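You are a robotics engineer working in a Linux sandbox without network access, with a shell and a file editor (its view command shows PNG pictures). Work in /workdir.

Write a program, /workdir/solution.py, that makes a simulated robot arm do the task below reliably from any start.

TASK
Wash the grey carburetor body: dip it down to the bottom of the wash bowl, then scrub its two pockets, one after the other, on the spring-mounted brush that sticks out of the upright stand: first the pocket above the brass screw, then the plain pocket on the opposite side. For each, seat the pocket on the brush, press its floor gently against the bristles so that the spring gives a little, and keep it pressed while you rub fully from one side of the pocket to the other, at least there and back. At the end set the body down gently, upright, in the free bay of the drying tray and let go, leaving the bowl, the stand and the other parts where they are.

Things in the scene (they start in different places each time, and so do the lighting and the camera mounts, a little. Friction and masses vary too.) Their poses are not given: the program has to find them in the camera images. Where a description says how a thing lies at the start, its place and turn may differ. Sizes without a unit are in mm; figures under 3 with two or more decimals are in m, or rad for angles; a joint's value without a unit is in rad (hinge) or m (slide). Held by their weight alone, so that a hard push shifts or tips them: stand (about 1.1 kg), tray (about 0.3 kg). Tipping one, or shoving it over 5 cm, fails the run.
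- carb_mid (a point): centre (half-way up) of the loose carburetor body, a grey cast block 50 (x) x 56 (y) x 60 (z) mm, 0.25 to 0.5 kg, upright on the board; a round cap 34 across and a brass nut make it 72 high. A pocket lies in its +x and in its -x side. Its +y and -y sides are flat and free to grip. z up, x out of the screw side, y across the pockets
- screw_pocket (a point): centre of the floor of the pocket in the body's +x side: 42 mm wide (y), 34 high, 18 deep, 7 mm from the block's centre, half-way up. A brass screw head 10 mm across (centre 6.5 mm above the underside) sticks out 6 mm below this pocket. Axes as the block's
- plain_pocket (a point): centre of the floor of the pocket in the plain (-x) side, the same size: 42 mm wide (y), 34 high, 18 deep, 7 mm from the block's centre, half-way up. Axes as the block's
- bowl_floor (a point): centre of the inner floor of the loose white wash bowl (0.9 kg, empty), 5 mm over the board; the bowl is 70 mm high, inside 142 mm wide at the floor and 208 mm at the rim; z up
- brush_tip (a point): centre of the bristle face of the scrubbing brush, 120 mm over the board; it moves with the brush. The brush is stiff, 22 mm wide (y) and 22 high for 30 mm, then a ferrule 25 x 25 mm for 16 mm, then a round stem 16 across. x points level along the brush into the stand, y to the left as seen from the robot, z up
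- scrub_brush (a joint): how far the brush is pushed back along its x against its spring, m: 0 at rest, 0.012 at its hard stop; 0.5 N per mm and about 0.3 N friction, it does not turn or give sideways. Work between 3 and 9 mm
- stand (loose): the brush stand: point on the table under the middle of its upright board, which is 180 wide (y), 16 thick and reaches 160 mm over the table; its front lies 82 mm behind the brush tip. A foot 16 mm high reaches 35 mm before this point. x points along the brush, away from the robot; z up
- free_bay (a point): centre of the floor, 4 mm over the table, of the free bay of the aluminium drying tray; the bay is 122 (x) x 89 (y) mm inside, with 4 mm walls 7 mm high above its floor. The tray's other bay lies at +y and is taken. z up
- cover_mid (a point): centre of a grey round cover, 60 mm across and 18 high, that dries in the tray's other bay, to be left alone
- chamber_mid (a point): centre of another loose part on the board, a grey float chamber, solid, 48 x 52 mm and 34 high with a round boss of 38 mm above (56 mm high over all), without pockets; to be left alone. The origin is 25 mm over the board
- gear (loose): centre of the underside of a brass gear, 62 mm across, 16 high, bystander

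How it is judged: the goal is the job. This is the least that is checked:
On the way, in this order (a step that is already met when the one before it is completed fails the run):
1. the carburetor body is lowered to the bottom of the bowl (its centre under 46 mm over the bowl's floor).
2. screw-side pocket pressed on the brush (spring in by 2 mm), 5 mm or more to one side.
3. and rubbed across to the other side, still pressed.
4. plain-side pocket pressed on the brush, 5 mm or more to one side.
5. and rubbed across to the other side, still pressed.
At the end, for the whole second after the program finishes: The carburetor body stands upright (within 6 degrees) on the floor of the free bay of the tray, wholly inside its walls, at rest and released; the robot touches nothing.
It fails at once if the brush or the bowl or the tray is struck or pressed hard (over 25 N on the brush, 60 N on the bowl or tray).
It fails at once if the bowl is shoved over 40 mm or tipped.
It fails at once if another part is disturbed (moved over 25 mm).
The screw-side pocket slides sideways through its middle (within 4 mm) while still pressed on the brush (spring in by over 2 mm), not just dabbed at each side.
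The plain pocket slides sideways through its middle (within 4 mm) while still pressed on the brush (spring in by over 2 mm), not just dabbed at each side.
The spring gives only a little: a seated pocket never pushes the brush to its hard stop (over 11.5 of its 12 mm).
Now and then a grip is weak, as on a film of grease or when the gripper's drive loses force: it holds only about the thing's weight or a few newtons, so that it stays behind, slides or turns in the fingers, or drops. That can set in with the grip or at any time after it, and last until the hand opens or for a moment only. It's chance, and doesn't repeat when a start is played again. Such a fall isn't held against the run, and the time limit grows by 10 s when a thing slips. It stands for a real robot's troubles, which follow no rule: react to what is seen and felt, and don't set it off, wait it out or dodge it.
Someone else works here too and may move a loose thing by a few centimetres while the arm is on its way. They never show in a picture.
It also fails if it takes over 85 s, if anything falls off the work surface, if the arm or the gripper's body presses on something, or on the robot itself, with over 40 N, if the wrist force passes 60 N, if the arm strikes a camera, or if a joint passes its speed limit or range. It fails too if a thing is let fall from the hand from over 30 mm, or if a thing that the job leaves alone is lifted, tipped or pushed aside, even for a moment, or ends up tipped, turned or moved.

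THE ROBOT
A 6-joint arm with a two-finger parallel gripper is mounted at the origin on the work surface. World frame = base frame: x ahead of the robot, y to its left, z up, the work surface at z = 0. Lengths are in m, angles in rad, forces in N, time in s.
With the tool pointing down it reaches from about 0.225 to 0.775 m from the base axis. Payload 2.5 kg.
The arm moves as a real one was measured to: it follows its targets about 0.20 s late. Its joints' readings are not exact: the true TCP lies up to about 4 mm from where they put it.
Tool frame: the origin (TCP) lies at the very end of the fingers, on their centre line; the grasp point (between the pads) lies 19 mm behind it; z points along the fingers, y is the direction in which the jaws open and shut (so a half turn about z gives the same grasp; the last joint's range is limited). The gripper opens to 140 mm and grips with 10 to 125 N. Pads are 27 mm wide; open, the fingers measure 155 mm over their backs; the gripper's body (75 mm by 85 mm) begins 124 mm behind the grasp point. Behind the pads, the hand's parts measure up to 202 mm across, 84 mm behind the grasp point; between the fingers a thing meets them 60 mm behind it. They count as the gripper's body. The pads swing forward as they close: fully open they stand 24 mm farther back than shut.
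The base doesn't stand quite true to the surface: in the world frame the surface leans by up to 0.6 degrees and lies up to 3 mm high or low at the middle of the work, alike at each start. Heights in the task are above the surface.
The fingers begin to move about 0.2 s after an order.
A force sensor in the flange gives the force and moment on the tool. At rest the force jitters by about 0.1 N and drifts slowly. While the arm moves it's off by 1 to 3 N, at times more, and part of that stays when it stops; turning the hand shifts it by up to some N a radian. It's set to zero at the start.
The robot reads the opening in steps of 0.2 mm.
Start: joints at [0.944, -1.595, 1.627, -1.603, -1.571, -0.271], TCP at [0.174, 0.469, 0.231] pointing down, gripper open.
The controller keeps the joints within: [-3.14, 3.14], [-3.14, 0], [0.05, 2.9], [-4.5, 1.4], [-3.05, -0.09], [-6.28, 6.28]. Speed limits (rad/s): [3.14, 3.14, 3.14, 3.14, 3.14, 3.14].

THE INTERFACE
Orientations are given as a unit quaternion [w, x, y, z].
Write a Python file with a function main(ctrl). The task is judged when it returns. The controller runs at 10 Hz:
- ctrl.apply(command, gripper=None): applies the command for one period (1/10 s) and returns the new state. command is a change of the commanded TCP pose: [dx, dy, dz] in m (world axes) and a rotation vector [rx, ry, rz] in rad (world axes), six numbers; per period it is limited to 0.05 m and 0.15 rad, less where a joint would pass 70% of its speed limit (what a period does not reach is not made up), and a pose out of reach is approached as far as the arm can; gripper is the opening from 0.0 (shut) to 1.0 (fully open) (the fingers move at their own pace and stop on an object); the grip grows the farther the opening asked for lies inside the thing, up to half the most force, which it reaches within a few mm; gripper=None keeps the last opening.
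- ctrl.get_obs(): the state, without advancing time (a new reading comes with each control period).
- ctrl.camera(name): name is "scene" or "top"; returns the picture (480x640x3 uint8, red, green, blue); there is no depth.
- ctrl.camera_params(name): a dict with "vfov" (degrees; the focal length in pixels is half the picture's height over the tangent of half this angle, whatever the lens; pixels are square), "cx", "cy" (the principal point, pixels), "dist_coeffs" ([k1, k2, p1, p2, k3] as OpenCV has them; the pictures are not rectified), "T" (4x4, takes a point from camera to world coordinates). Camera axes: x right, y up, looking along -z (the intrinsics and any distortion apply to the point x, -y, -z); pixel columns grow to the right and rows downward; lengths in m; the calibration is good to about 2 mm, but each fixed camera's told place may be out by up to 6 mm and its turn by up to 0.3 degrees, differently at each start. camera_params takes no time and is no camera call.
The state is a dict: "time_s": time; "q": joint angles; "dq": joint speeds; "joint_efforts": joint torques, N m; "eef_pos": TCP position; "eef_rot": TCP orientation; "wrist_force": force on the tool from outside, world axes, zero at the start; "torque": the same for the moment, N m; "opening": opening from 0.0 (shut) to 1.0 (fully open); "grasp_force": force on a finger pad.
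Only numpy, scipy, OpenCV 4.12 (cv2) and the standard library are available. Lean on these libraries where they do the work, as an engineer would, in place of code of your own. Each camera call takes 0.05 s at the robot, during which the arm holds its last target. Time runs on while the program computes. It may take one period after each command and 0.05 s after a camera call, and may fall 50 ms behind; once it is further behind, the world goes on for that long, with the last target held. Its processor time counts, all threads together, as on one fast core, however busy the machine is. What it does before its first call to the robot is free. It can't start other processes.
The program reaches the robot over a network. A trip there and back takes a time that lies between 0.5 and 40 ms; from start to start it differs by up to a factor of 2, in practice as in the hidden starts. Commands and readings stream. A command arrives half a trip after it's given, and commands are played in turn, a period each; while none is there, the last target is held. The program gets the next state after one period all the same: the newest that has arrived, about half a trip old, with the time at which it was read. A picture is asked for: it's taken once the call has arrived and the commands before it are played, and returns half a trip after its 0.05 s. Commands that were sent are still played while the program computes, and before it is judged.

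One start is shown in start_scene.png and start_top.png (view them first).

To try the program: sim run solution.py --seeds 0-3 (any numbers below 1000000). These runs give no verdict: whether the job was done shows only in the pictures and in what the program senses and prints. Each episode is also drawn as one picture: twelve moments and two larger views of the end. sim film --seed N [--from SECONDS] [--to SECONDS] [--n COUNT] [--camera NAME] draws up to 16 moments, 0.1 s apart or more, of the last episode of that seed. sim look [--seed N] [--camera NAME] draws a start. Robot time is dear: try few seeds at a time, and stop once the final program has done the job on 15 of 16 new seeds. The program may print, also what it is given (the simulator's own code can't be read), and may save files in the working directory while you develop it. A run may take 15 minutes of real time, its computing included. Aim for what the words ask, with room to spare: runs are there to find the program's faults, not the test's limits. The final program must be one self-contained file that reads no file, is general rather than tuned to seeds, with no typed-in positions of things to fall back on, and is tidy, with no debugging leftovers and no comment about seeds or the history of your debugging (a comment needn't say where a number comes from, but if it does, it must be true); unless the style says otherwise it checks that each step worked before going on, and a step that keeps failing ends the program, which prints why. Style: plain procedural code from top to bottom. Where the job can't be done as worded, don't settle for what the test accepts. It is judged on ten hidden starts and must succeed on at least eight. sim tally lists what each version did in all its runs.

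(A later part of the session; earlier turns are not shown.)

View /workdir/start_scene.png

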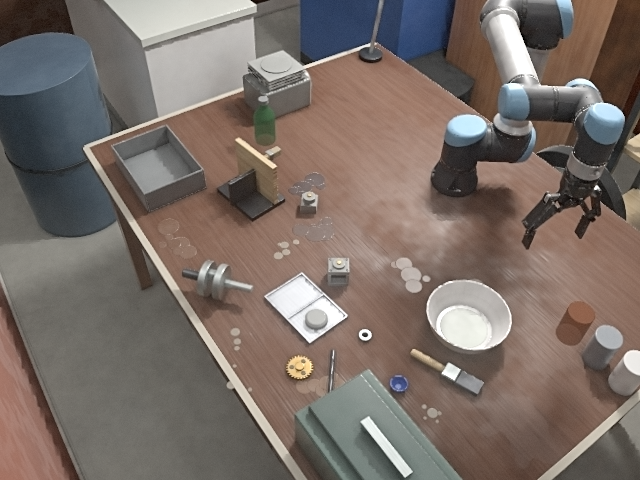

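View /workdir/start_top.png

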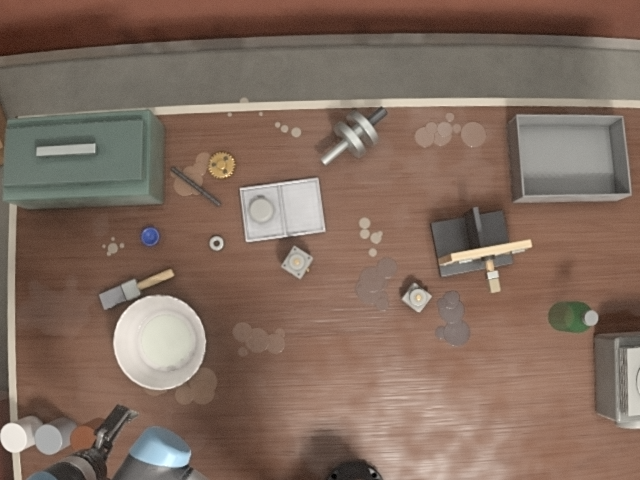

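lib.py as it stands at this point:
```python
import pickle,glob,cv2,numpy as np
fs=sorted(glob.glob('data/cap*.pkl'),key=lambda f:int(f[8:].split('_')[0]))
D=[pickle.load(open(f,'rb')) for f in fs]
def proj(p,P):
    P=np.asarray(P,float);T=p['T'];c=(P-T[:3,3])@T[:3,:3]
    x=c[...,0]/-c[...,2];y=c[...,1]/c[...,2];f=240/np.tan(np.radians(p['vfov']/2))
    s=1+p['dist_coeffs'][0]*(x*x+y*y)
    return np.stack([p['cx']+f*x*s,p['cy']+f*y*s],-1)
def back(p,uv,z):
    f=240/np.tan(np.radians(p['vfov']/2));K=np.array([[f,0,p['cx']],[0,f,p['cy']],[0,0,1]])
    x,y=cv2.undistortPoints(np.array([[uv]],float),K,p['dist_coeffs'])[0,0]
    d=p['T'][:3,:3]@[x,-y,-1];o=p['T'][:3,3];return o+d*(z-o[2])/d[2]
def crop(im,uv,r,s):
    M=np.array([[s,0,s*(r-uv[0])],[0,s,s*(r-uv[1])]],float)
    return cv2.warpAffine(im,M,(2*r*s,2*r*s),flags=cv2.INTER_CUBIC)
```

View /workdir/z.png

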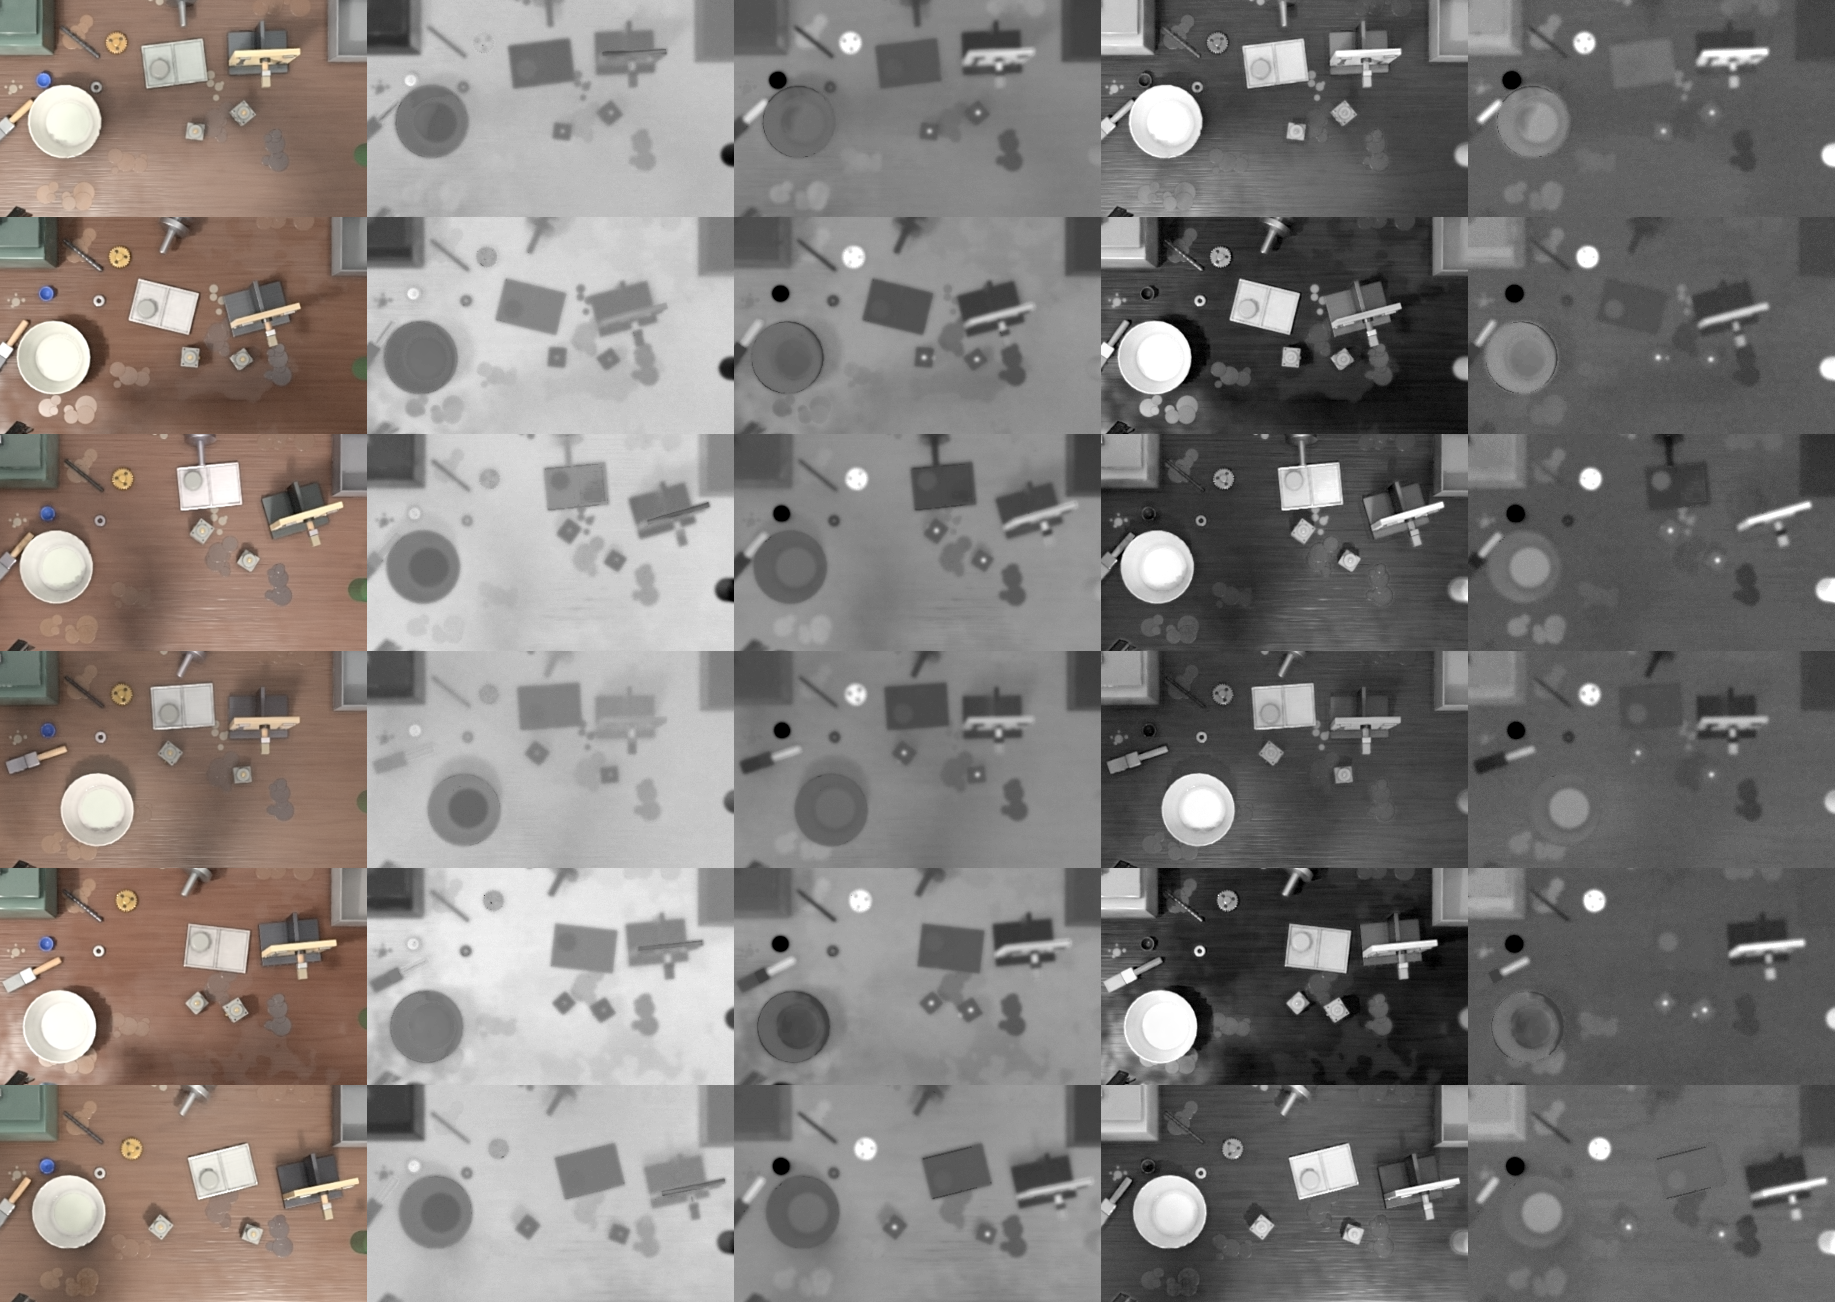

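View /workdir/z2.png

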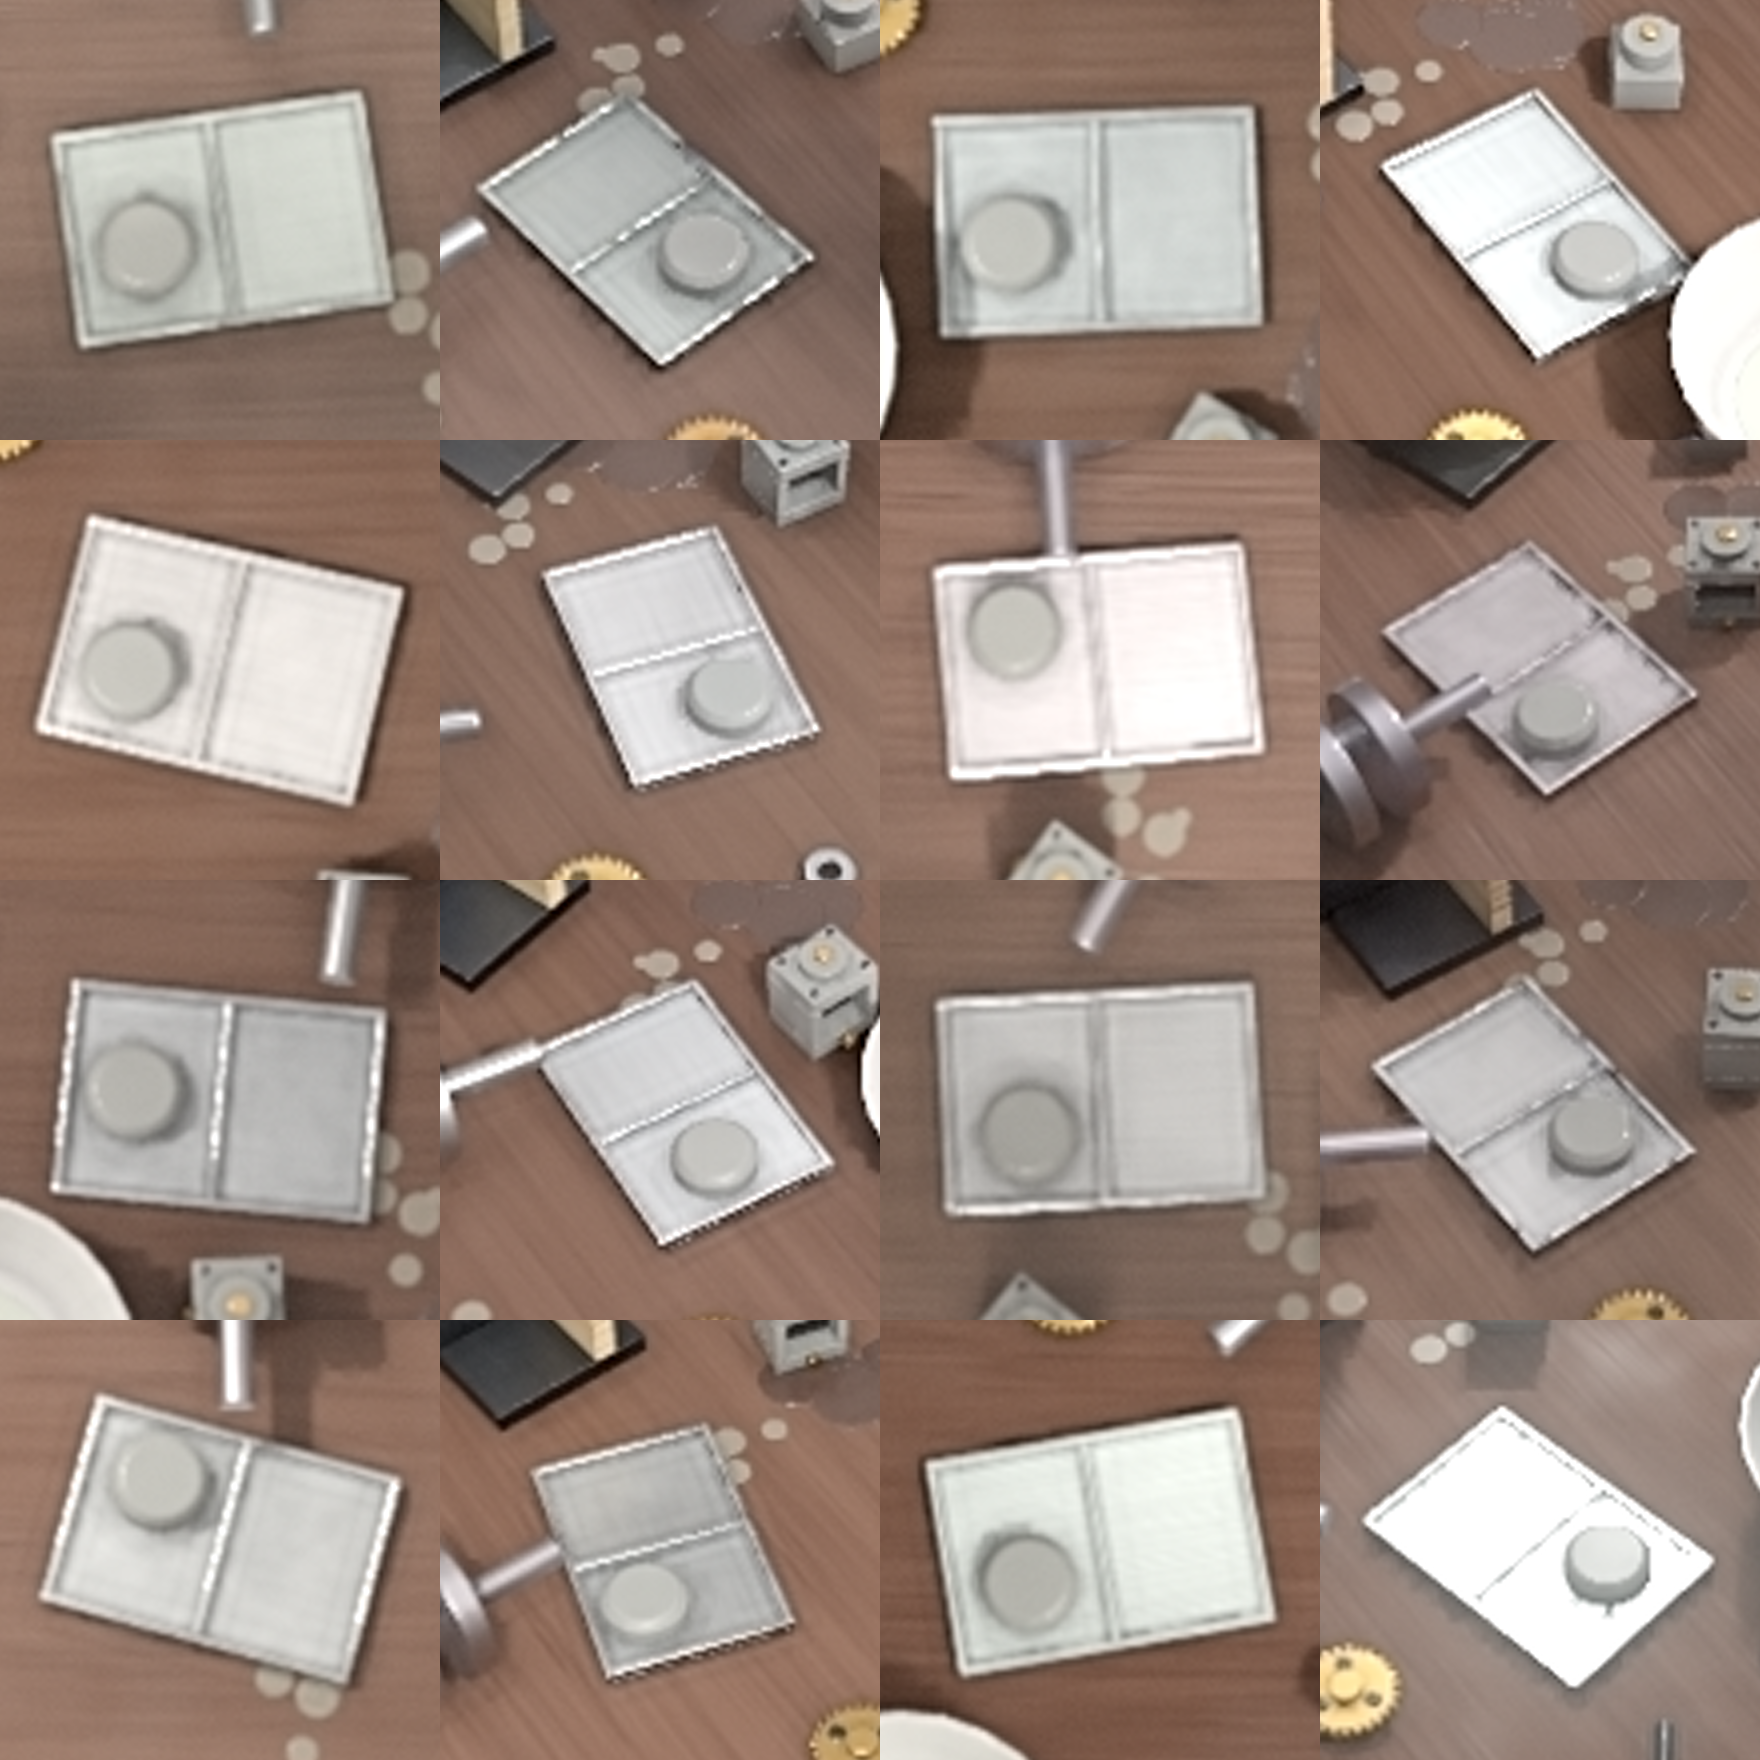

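```bash
cd /workdir; cat > percep.py <<'E'
import itertools

import cv2
import numpy as np
from scipy.ndimage import maximum_filter
from scipy.spatial.transform import Rotation

cv2.setNumThreads(1)
X, Y, Z = np.eye(3)
MM = 0.001

# ---------------------------------------------------------------- shapes
# A model is a table of marks (point, edge direction, picture layer, weight) and
# a list of solid boxes that can hide marks. A pose is a 4x4 matrix.

EDGE_LAYERS = 8                      # one layer per edge direction
EDGE, DARK, BRASS = -1, 8, 9


def pose(position, yaw=0.0):
    T = np.eye(4)
    T[:2, :2] = [[np.cos(yaw), -np.sin(yaw)], [np.sin(yaw), np.cos(yaw)]]
    T[:3, 3] = position
    return T


def yaw_of(T):
    return np.arctan2(T[1, 0], T[0, 0])


def wrap(angle, period=2 * np.pi):
    return (angle + period / 2) % period - period / 2


def line(a, b, step):
    a, b = np.array(a, float), np.array(b, float)
    length = np.linalg.norm(b - a)
    n = max(2, round(length / step))
    return [[*(a + (b - a) * (i + 0.5) / n) * MM, *(b - a) / length, EDGE, 1] for i in range(n)]


def box_edges(low, high, step):
    corners = sorted(set(itertools.product(*zip(low, high))))
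    return [mark for a, b in itertools.combinations(corners, 2)
            if np.count_nonzero(np.subtract(a, b)) == 1 for mark in line(a, b, step)]


def ring(radius, z, n):
    return [[radius * MM * np.cos(a), radius * MM * np.sin(a), z * MM, -np.sin(a), np.cos(a), 0, EDGE, 1]
            for a in np.arange(n) * 2 * np.pi / n]


def spot(point, layer, weight):
    return [[*np.multiply(point, MM), 0, 0, 1, layer, weight]]


def model(marks, solids=()):
    return {"marks": np.array(marks), "solids": np.reshape(solids, (-1, 2, 3)) * MM}


BLOCK = ((-25, -28, -30), (25, 28, 30))
SCREW = (29.5, 0, -23.5)
BODY = model(
    box_edges(*BLOCK, 6) + ring(17, 38, 16) + spot((0, 0, 41), BRASS, 8)
    + box_edges((25, -21, -17), (25, 21, 17), 6) + box_edges((-25, -21, -17), (-25, 21, 17), 6)
    + [spot((x, y, 30.5), DARK, 4)[0] for x in (-18, 18) for y in (-21, 21)],
    [BLOCK, ((-12, -12, 30), (12, 12, 38))])
BOARD = ((-8, -90, 16), (8, 90, 160))
BRISTLES = ((-90, -11, 109), (-60, 11, 131))
FERRULE = ((-60, -12.5, 107.5), (-44, 12.5, 132.5))
STAND = model(box_edges(*BOARD, 10) + box_edges(*BRISTLES, 4) + box_edges(*FERRULE, 6),
              [BOARD, BRISTLES, FERRULE])
BOWL = model(ring(107, 70, 90))
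TRAY = model(box_edges((-65, -95, 11), (65, 95, 11), 6) + line((-61, 0, 11), (61, 0, 11), 12))
COVER = model(ring(30, 21, 24))
BRUSH_TIP = np.array([-90, 0, 120]) * MM      # in the stand's frame
BAY_OFFSET = 46.5 * MM                        # from the tray's middle to a bay's middle


# ---------------------------------------------------------------- vision

def project(camera, points):
    T = camera["T"]
    c = (points - T[:3, 3]) @ T[:3, :3]
    xy = np.stack([-c[..., 0], c[..., 1]], -1) / c[..., 2:]
    k1, k2, p1, p2, k3 = camera["dist_coeffs"]
    r2 = (xy ** 2).sum(-1, keepdims=True)
    xy = xy * (1 + r2 * (k1 + r2 * (k2 + r2 * k3)) + 2 * (xy @ [[p2], [p1]])) + r2 * [p2, p1]
    return xy * 240 / np.tan(np.radians(camera["vfov"] / 2)) + [camera["cx"], camera["cy"]]


def make_view(picture, camera):
    """Split a picture into layers: edge strength by direction, dark dots, brass dots."""
    lab = cv2.cvtColor(picture, cv2.COLOR_RGB2Lab).astype(np.float32)
    lab = cv2.GaussianBlur(lab, (0, 0), 0.6)
    light, a, b = cv2.split(lab)
    xx = xy = yy = 0
    for channel, gain in ((light, 0.4), (a, 2.5), (b, 1.5)):
        gx = cv2.Scharr(channel, -1, 1, 0, scale=gain / 32)
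        gy = cv2.Scharr(channel, -1, 0, 1, scale=gain / 32)
        xx, xy, yy = xx + gx * gx, xy + gx * gy, yy + gy * gy
    layers = []
    for angle in np.arange(EDGE_LAYERS // 2) * 2 * np.pi / EDGE_LAYERS:
        layers.append(cv2.addWeighted(yy - xx, np.cos(angle), xy, -2 * np.sin(angle), 0))
    layers += [-layer for layer in layers]
    layers = [cv2.sqrt(np.maximum(layer, 0)) / 8 for layer in layers]
    layers.append(cv2.morphologyEx(light, cv2.MORPH_BLACKHAT, np.ones((5, 5))) / 30)
    layers.append(cv2.morphologyEx(b - a, cv2.MORPH_TOPHAT, np.ones((7, 7))) / 10)
    layers = np.vstack(layers)
    return {"camera": camera, "layers": layers / (1 + layers),
            "pale": 0.4 * light - 2.5 * a, "yellow": b - a}


def unhidden(points, eye, T, solids):
    """Which world points the eye sees past solid boxes given in the frame T."""
    p = (points - T[:3, 3]) @ T[:3, :3]
    ray = (eye - T[:3, 3]) @ T[:3, :3] - p + 1e-9
    cuts = (solids[:, :, None] + [[[0.3 * MM]], [[-0.3 * MM]]] - p) / ray
    enter, leave = cuts.min(1).max(-1), cuts.max(1).min(-1)
    return ~((enter < leave) & (leave > 0)).any(0)


def match(shape, views, T, shifts, blockers=()):
    """How well the visible marks match the pictures (0 to 1), for each shift of the pose T."""
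    total, weight = np.zeros(len(shifts)), 10.0
    marks = shape["marks"]
    points = marks[:, :3] @ T[:3, :3].T + T[:3, 3]
    for view in views:
        camera = view["camera"]
        seen = np.all([unhidden(points, camera["T"][:3, 3], *solid)
                       for solid in [(T, shape["solids"]), *blockers]], 0)
        if not seen.any():
            continue
        p, m = points[seen], marks[seen]
        uv = project(camera, p)
        along = project(camera, p + MM * m[:, 3:6] @ T[:3, :3].T) - uv
        direction = np.round(np.arctan2(along[:, 1], along[:, 0]) / np.pi * EDGE_LAYERS) % EDGE_LAYERS
        layer = np.where(m[:, 6] == EDGE, direction, m[:, 6])
        w = m[:, 7] * np.where(m[:, 6] == EDGE, np.minimum(1, 4 * np.hypot(*along.T)), 1)
        moved = (project(camera, p.mean(0) + shifts) - project(camera, p.mean(0))).astype(np.float32)
        u = uv[:, 0].astype(np.float32) + moved[:, :1]
        v = (uv[:, 1] + 480 * layer).astype(np.float32) + moved[:, 1:]
        total += (cv2.remap(view["layers"], u, v, cv2.INTER_LINEAR) * w.astype(np.float32)).sum(1)
        weight += w.sum()
    return total / weight


def fit(shape, views, T, reach, turn, blockers=(), axes=(X, Y, Z)):
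    """Best (score, pose) near T, sliding along axes[0] and axes[1] and turning about axes[2]."""
    radius = np.linalg.norm(np.cross(shape["marks"][:, :3] @ T[:3, :3].T, axes[2]), axis=1).max()
    for step in (2.7 * MM, 0.9 * MM, 0.3 * MM):
        grid = np.arange(-round(reach / step), round(reach / step) + 1) * step
        shifts = (grid[:, None, None] * axes[0] + grid[:, None] * axes[1]).reshape(-1, 3)
        n = round(turn * radius / step)
        found = []
        for angle in np.arange(-n, n + 1) * step / radius:
            U = T.copy()
            U[:3, :3] = Rotation.from_rotvec(angle * axes[2]).as_matrix() @ T[:3, :3]
            scores = match(shape, views, U, shifts, blockers)
            U[:3, 3] += shifts[scores.argmax()]
            found.append((scores.max(), U))
        score, T = max(found, key=lambda f: f[0])
        reach, turn = 1.4 * step, min(turn, step / radius)
    return score, T


def candidates(view, layer, z, size, count, round_shape=False):
    """Poses within the arm's reach where a patch of the given size stands out at height z."""
    cell = 4 * MM
    x, y = np.meshgrid(np.arange(0.15, 0.9, cell), np.arange(-0.65, 0.65, cell), indexing="ij")
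    uv = project(view["camera"], np.dstack([x, y, np.full_like(x, z)])).astype(np.float32)
    plan = cv2.remap(view[layer], uv, None, cv2.INTER_LINEAR, borderMode=cv2.BORDER_REPLICATE)
    n = int(np.hypot(*size) / 2 / cell) + 4
    i, j = np.mgrid[-n:n + 1, -n:n + 1] * cell
    yaws = [0.0] if round_shape else np.arange(-np.pi / 2, np.pi / 2, min(0.3, 4 * cell / max(size)))
    responses = []
    for yaw in yaws:
        c, s = np.cos(yaw), np.sin(yaw)
        outside = (np.hypot(i, j) - size[0] / 2 if round_shape else
                   np.maximum(abs(c * i + s * j) - size[0] / 2, abs(c * j - s * i) - size[1] / 2))
        core, border = outside < 0, (outside >= 0) & (outside < 3 * cell)
        responses.append(cv2.filter2D(plan, -1, np.float32(core / core.sum() - border / border.sum())))
    best = np.max(responses, 0) * (abs(np.hypot(x, y) - 0.5) < 0.29)
    peaks = np.argwhere((best == maximum_filter(best, 11)) & (best > 0))
    peaks = sorted(map(tuple, peaks), key=lambda p: -best[p])[:count]
    return [pose((x[p], y[p], 0), yaws[np.argmax([r[p] for r in responses])]) for p in peaks]
E
cat > t1.py <<'E'
from lib import *
from percep import *
import time
def draw(im,cam,shape,T,r,s,c=None,blockers=()):
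    P=shape['marks'][:,:3]@T[:3,:3].T+T[:3,3]
    c=project(cam,P.mean(0)) if c is None else c
    o=crop(im,c,r,s)
    for sol in [(T,shape['solids']),*blockers]: P=P[unhidden(P,cam['T'][:3,3],*sol)]
    for q in project(cam,P): cv2.circle(o,tuple(int(round(v)) for v in (q-c+r)*s),1,(0,255,0),-1)
    return o
best=lambda L:max(L,key=lambda f:f[0])
if __name__=='__main__':
  rows=[]
  for d in D:
    t0=time.process_time()
    top=make_view(d['top'][0],d['top_p']);sc=make_view(d['scene'][0],d['scene_p'])
    t1=time.process_time()
    R={}
    def rep(n,L): 
        L=sorted(L,key=lambda f:-f[0]);R[n]=L[0][1];print(' ',n,[round(l[0],2) for l in L[:4]],L[0][1][:2,3].round(3),round(np.degrees(yaw_of(L[0][1])),1),end='')
    rep('bowl',[fit(BOWL,[top],T,.012,0) for T in candidates(top,'pale',.07,(.214,.214),2,True)])
    rep('tray',[fit(TRAY,[top],T,.01,.08) for T in candidates(top,'pale',.011,(.13,.19),2)])
    rep('stand',[fit(STAND,[top],T@pose((0,0,0),a),.012,.08) for T in candidates(top,'yellow',.16,(.016,.18),2) for a in(0,np.pi)])
    rep('body',[fit(BODY,[top],T@pose((0,0,.03),a),.008,.3) for T in candidates(top,'pale',.06,(.05,.056),6) for a in(0,np.pi/2)])
    print('\n t',t1-t0,time.process_time()-t1)
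    row=[]
    for n,S,r,s in(('bowl',BOWL,60,2),('tray',TRAY,60,2),('stand',STAND,60,2),('body',BODY,24,5)):
        sco,U=fit(S,[sc],R[n],.022,.04*(n!='bowl'));print('   ',n,round(sco,2),((U-R[n])[:2,3]*1000).round(1),round(np.degrees(yaw_of(U)-yaw_of(R[n])),1),end='')
        row+=[draw(d['top'][0],d['top_p'],S,R[n],r,s),draw(d['scene'][0],d['scene_p'],S,U,r,s)]
    print()
    rows.append(np.hstack(row))
  cv2.imwrite('z.png',np.vstack(rows[:7])[:,:,::-1])
E
python3 t1.py | sed 's/np.float64//g'
```

View /workdir/z.png

```text
  bowl [(0.61), (0.11)] [0.485 0.403] 0.0  tray [(0.55), (0.19)] [0.669 0.078] 7.1  stand [(0.46), (0.35), (0.2), (0.15)] [ 0.671 -0.179] 2.2  body [(0.4), (0.36), (0.34), (0.33)] [ 0.512 -0.128] -49.5
 t 0.477908969 1.2671993230000003
    bowl 0.64 [ 9.6 -5.4] 0.0    tray 0.57 [ 8.7 -3.9] 0.0    stand 0.46 [ 9.9 -2.1] -0.2    body 0.38 [11.4 -2.4] -3.2
  bowl [(0.61), (0.14)] [0.429 0.436] 0.0  tray [(0.6), (0.18)] [0.587 0.112] -13.9  stand [(0.48), (0.33), (0.14), (0.13)] [ 0.55  -0.182] 14.5  body [(0.49), (0.35), (0.35), (0.34)] [0.431 0.032] -94.6
 t 0.12202873699999994 1.2547934010000001
    bowl 0.6 [-15.9  -2.1] 0.0    tray 0.59 [-15.   -0.9] 0.2    stand 0.46 [-14.7  -1.8] -0.2    body 0.44 [-15.   -2.4] -0.9
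  bowl [(0.6), (0.18)] [0.502 0.208] 0.0  tray [(0.55), (0.17)] [0.677 0.054] -4.5  stand [(0.46), (0.37), (0.19), (0.11)] [ 0.672 -0.238] 16.4  body [(0.48), (0.39), (0.34), (0.32)] [0.547 0.042] -85.9
 t 0.05119001100000009 1.2600541520000004
    bowl 0.65 [-5.4  9.9] 0.0    tray 0.58 [-7.5 11.1] 0.0    stand 0.46 [-6.  14.4] 0.0    body 0.39 [-5.7 11.4] -3.2
  bowl [(0.61), (0.14)] [0.398 0.319] 0.0  tray [(0.56), (0.17)] [ 0.698 -0.015] -14.5  stand [(0.46), (0.34), (0.18), (0.16)] [ 0.647 -0.273] 5.1  body [(0.43), (0.38), (0.36), (0.36)] [ 0.505 -0.129] 78.3
 t 0.062442930999999646 1.2495330620000002
    bowl 0.61 [2.7 4.2] 0.0    tray 0.51 [1.5 3.9] 0.3    stand 0.43 [1.8 4.2] -0.2    body 0.41 [2.1 3.6] -2.3
  bowl [(0.64), (0.15)] [0.5  0.32] 0.0  tray [(0.6), (0.19)] [0.579 0.097] 1.2  stand [(0.48), (0.34), (0.15), (0.14)] [ 0.662 -0.149] 6.4  body [(0.44), (0.41), (0.39), (0.37)] [ 0.468 -0.173] 92.7
 t 0.04834267700000083 1.2381211199999989
    bowl 0.64 [-0.6 -4.8] 0.0    tray 0.61 [ 0.6 -4.5] 0.0    stand 0.45 [ 2.7 -6.6] 0.2    body 0.44 [ 2.1 -8.1] 0.0
  bowl [(0.63), (0.13)] [0.452 0.427] 0.0  tray [(0.58), (0.2)] [ 0.702 -0.029] 5.4  stand [(0.44), (0.35), (0.16), (0.11)] [ 0.597 -0.302] 16.0  body [(0.45), (0.35), (0.33), (0.32)] [ 0.559 -0.005] 54.6
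 t 0.08076911299999878 1.250969026
    bowl 0.52 [-3.3 -0.6] 0.0    tray 0.51 [ 2.1 -0.3] 0.5    stand 0.42 [ 3.6 -2.4] 0.8    body 0.36 [ 1.2 -1.2] -0.5
  bowl [(0.62), (0.12)] [0.376 0.306] 0.0  tray [(0.53), (0.18)] [0.692 0.053] 3.8  stand [(0.43), (0.31), (0.13), (0.09)] [ 0.628 -0.18 ] 0.7  body [(0.42), (0.32), (0.31), (0.29)] [0.544 0.091] -38.6
 t 0.05065750099999988 1.2423550289999987
    bowl 0.58 [8.7 3.9] 0.0    tray 0.55 [7.5 2.1] 0.0    stand 0.41 [7.2 2.7] 0.0    body 0.37 [7.8 1.5] -0.9
  bowl [(0.63), (0.15)] [0.471 0.39 ] 0.0  tray [(0.58), (0.18)] [ 0.714 -0.063] -8.0  stand [(0.51), (0.38), (0.2), (0.14)] [ 0.551 -0.307] 17.5  body [(0.5), (0.39), (0.38), (0.36)] [ 0.434 -0.059] 41.9
 t 0.051191070999999866 1.251340376
    bowl 0.62 [-4.2  5.4] 0.0    tray 0.56 [-7.5  4.2] -0.5    stand 0.42 [-7.2  5.7] -0.2    body 0.45 [-7.2  4.2] 0.9
  bowl [(0.63), (0.16)] [0.46  0.244] 0.0  tray [(0.6), (0.18)] [0.68 0.14] 11.5  stand [(0.47), (0.35), (0.18), (0.14)] [ 0.653 -0.203] 4.1  body [(0.42), (0.35), (0.34), (0.33)] [ 0.565 -0.05 ] -36.0
 t 0.05272192400000009 1.2480210100000004
    bowl 0.59 [5.1 0.3] 0.0    tray 0.58 [ 3.  -1.5] -0.5    stand 0.41 [ 3.3 -1.8] -0.4    body 0.33 [ 4.5 -1.5] 0.5
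  bowl [(0.58), (0.12)] [0.375 0.418] 0.0  tray [(0.57), (0.16)] [ 0.616 -0.052] -6.3  stand [(0.49), (0.35), (0.16), (0.1)] [ 0.603 -0.279] 5.2  body [(0.46), (0.4), (0.39), (0.38)] [ 0.425 -0.106] -57.3
 t 0.07562173500000036 1.2428789600000005
    bowl 0.67 [-7.2  4.2] 0.0    tray 0.61 [-7.2  7.5] -0.2    stand 0.48 [-5.7  8.4] -0.2    body 0.43 [-5.7  7.2] -1.8
  bowl [(0.6), (0.12)] [0.498 0.328] 0.0  tray [(0.55), (0.17)] [ 0.671 -0.018] -8.0  stand [(0.47), (0.34), (0.13), (0.08)] [ 0.593 -0.268] 2.1  body [(0.4), (0.31), (0.31), (0.3)] [0.554 0.076] -75.0
 t 0.05024825899999996 1.251319415000001
    bowl 0.63 [3.  5.7] 0.0    tray 0.57 [3.  5.7] 0.0    stand 0.44 [3.  6.6] -0.2    body 0.35 [2.4 5.7] -0.5
  bowl [(0.62), (0.12)] [0.469 0.39 ] 0.0  tray [(0.56), (0.2)] [ 0.597 -0.071] 14.0  stand [(0.45), (0.35), (0.17), (0.16)] [ 0.534 -0.343] 12.0  body [(0.5), (0.4), (0.37), (0.34)] [0.425 0.118] 50.9
 t 0.06553138599999997 1.247840827000001
    bowl 0.52 [ 4.5 -3. ] 0.0    tray 0.58 [ 4.5 -3. ] -0.5    stand 0.4 [ 4.8 -4.5] -1.1    body 0.37 [ 4.8 -2.4] 0.0
```

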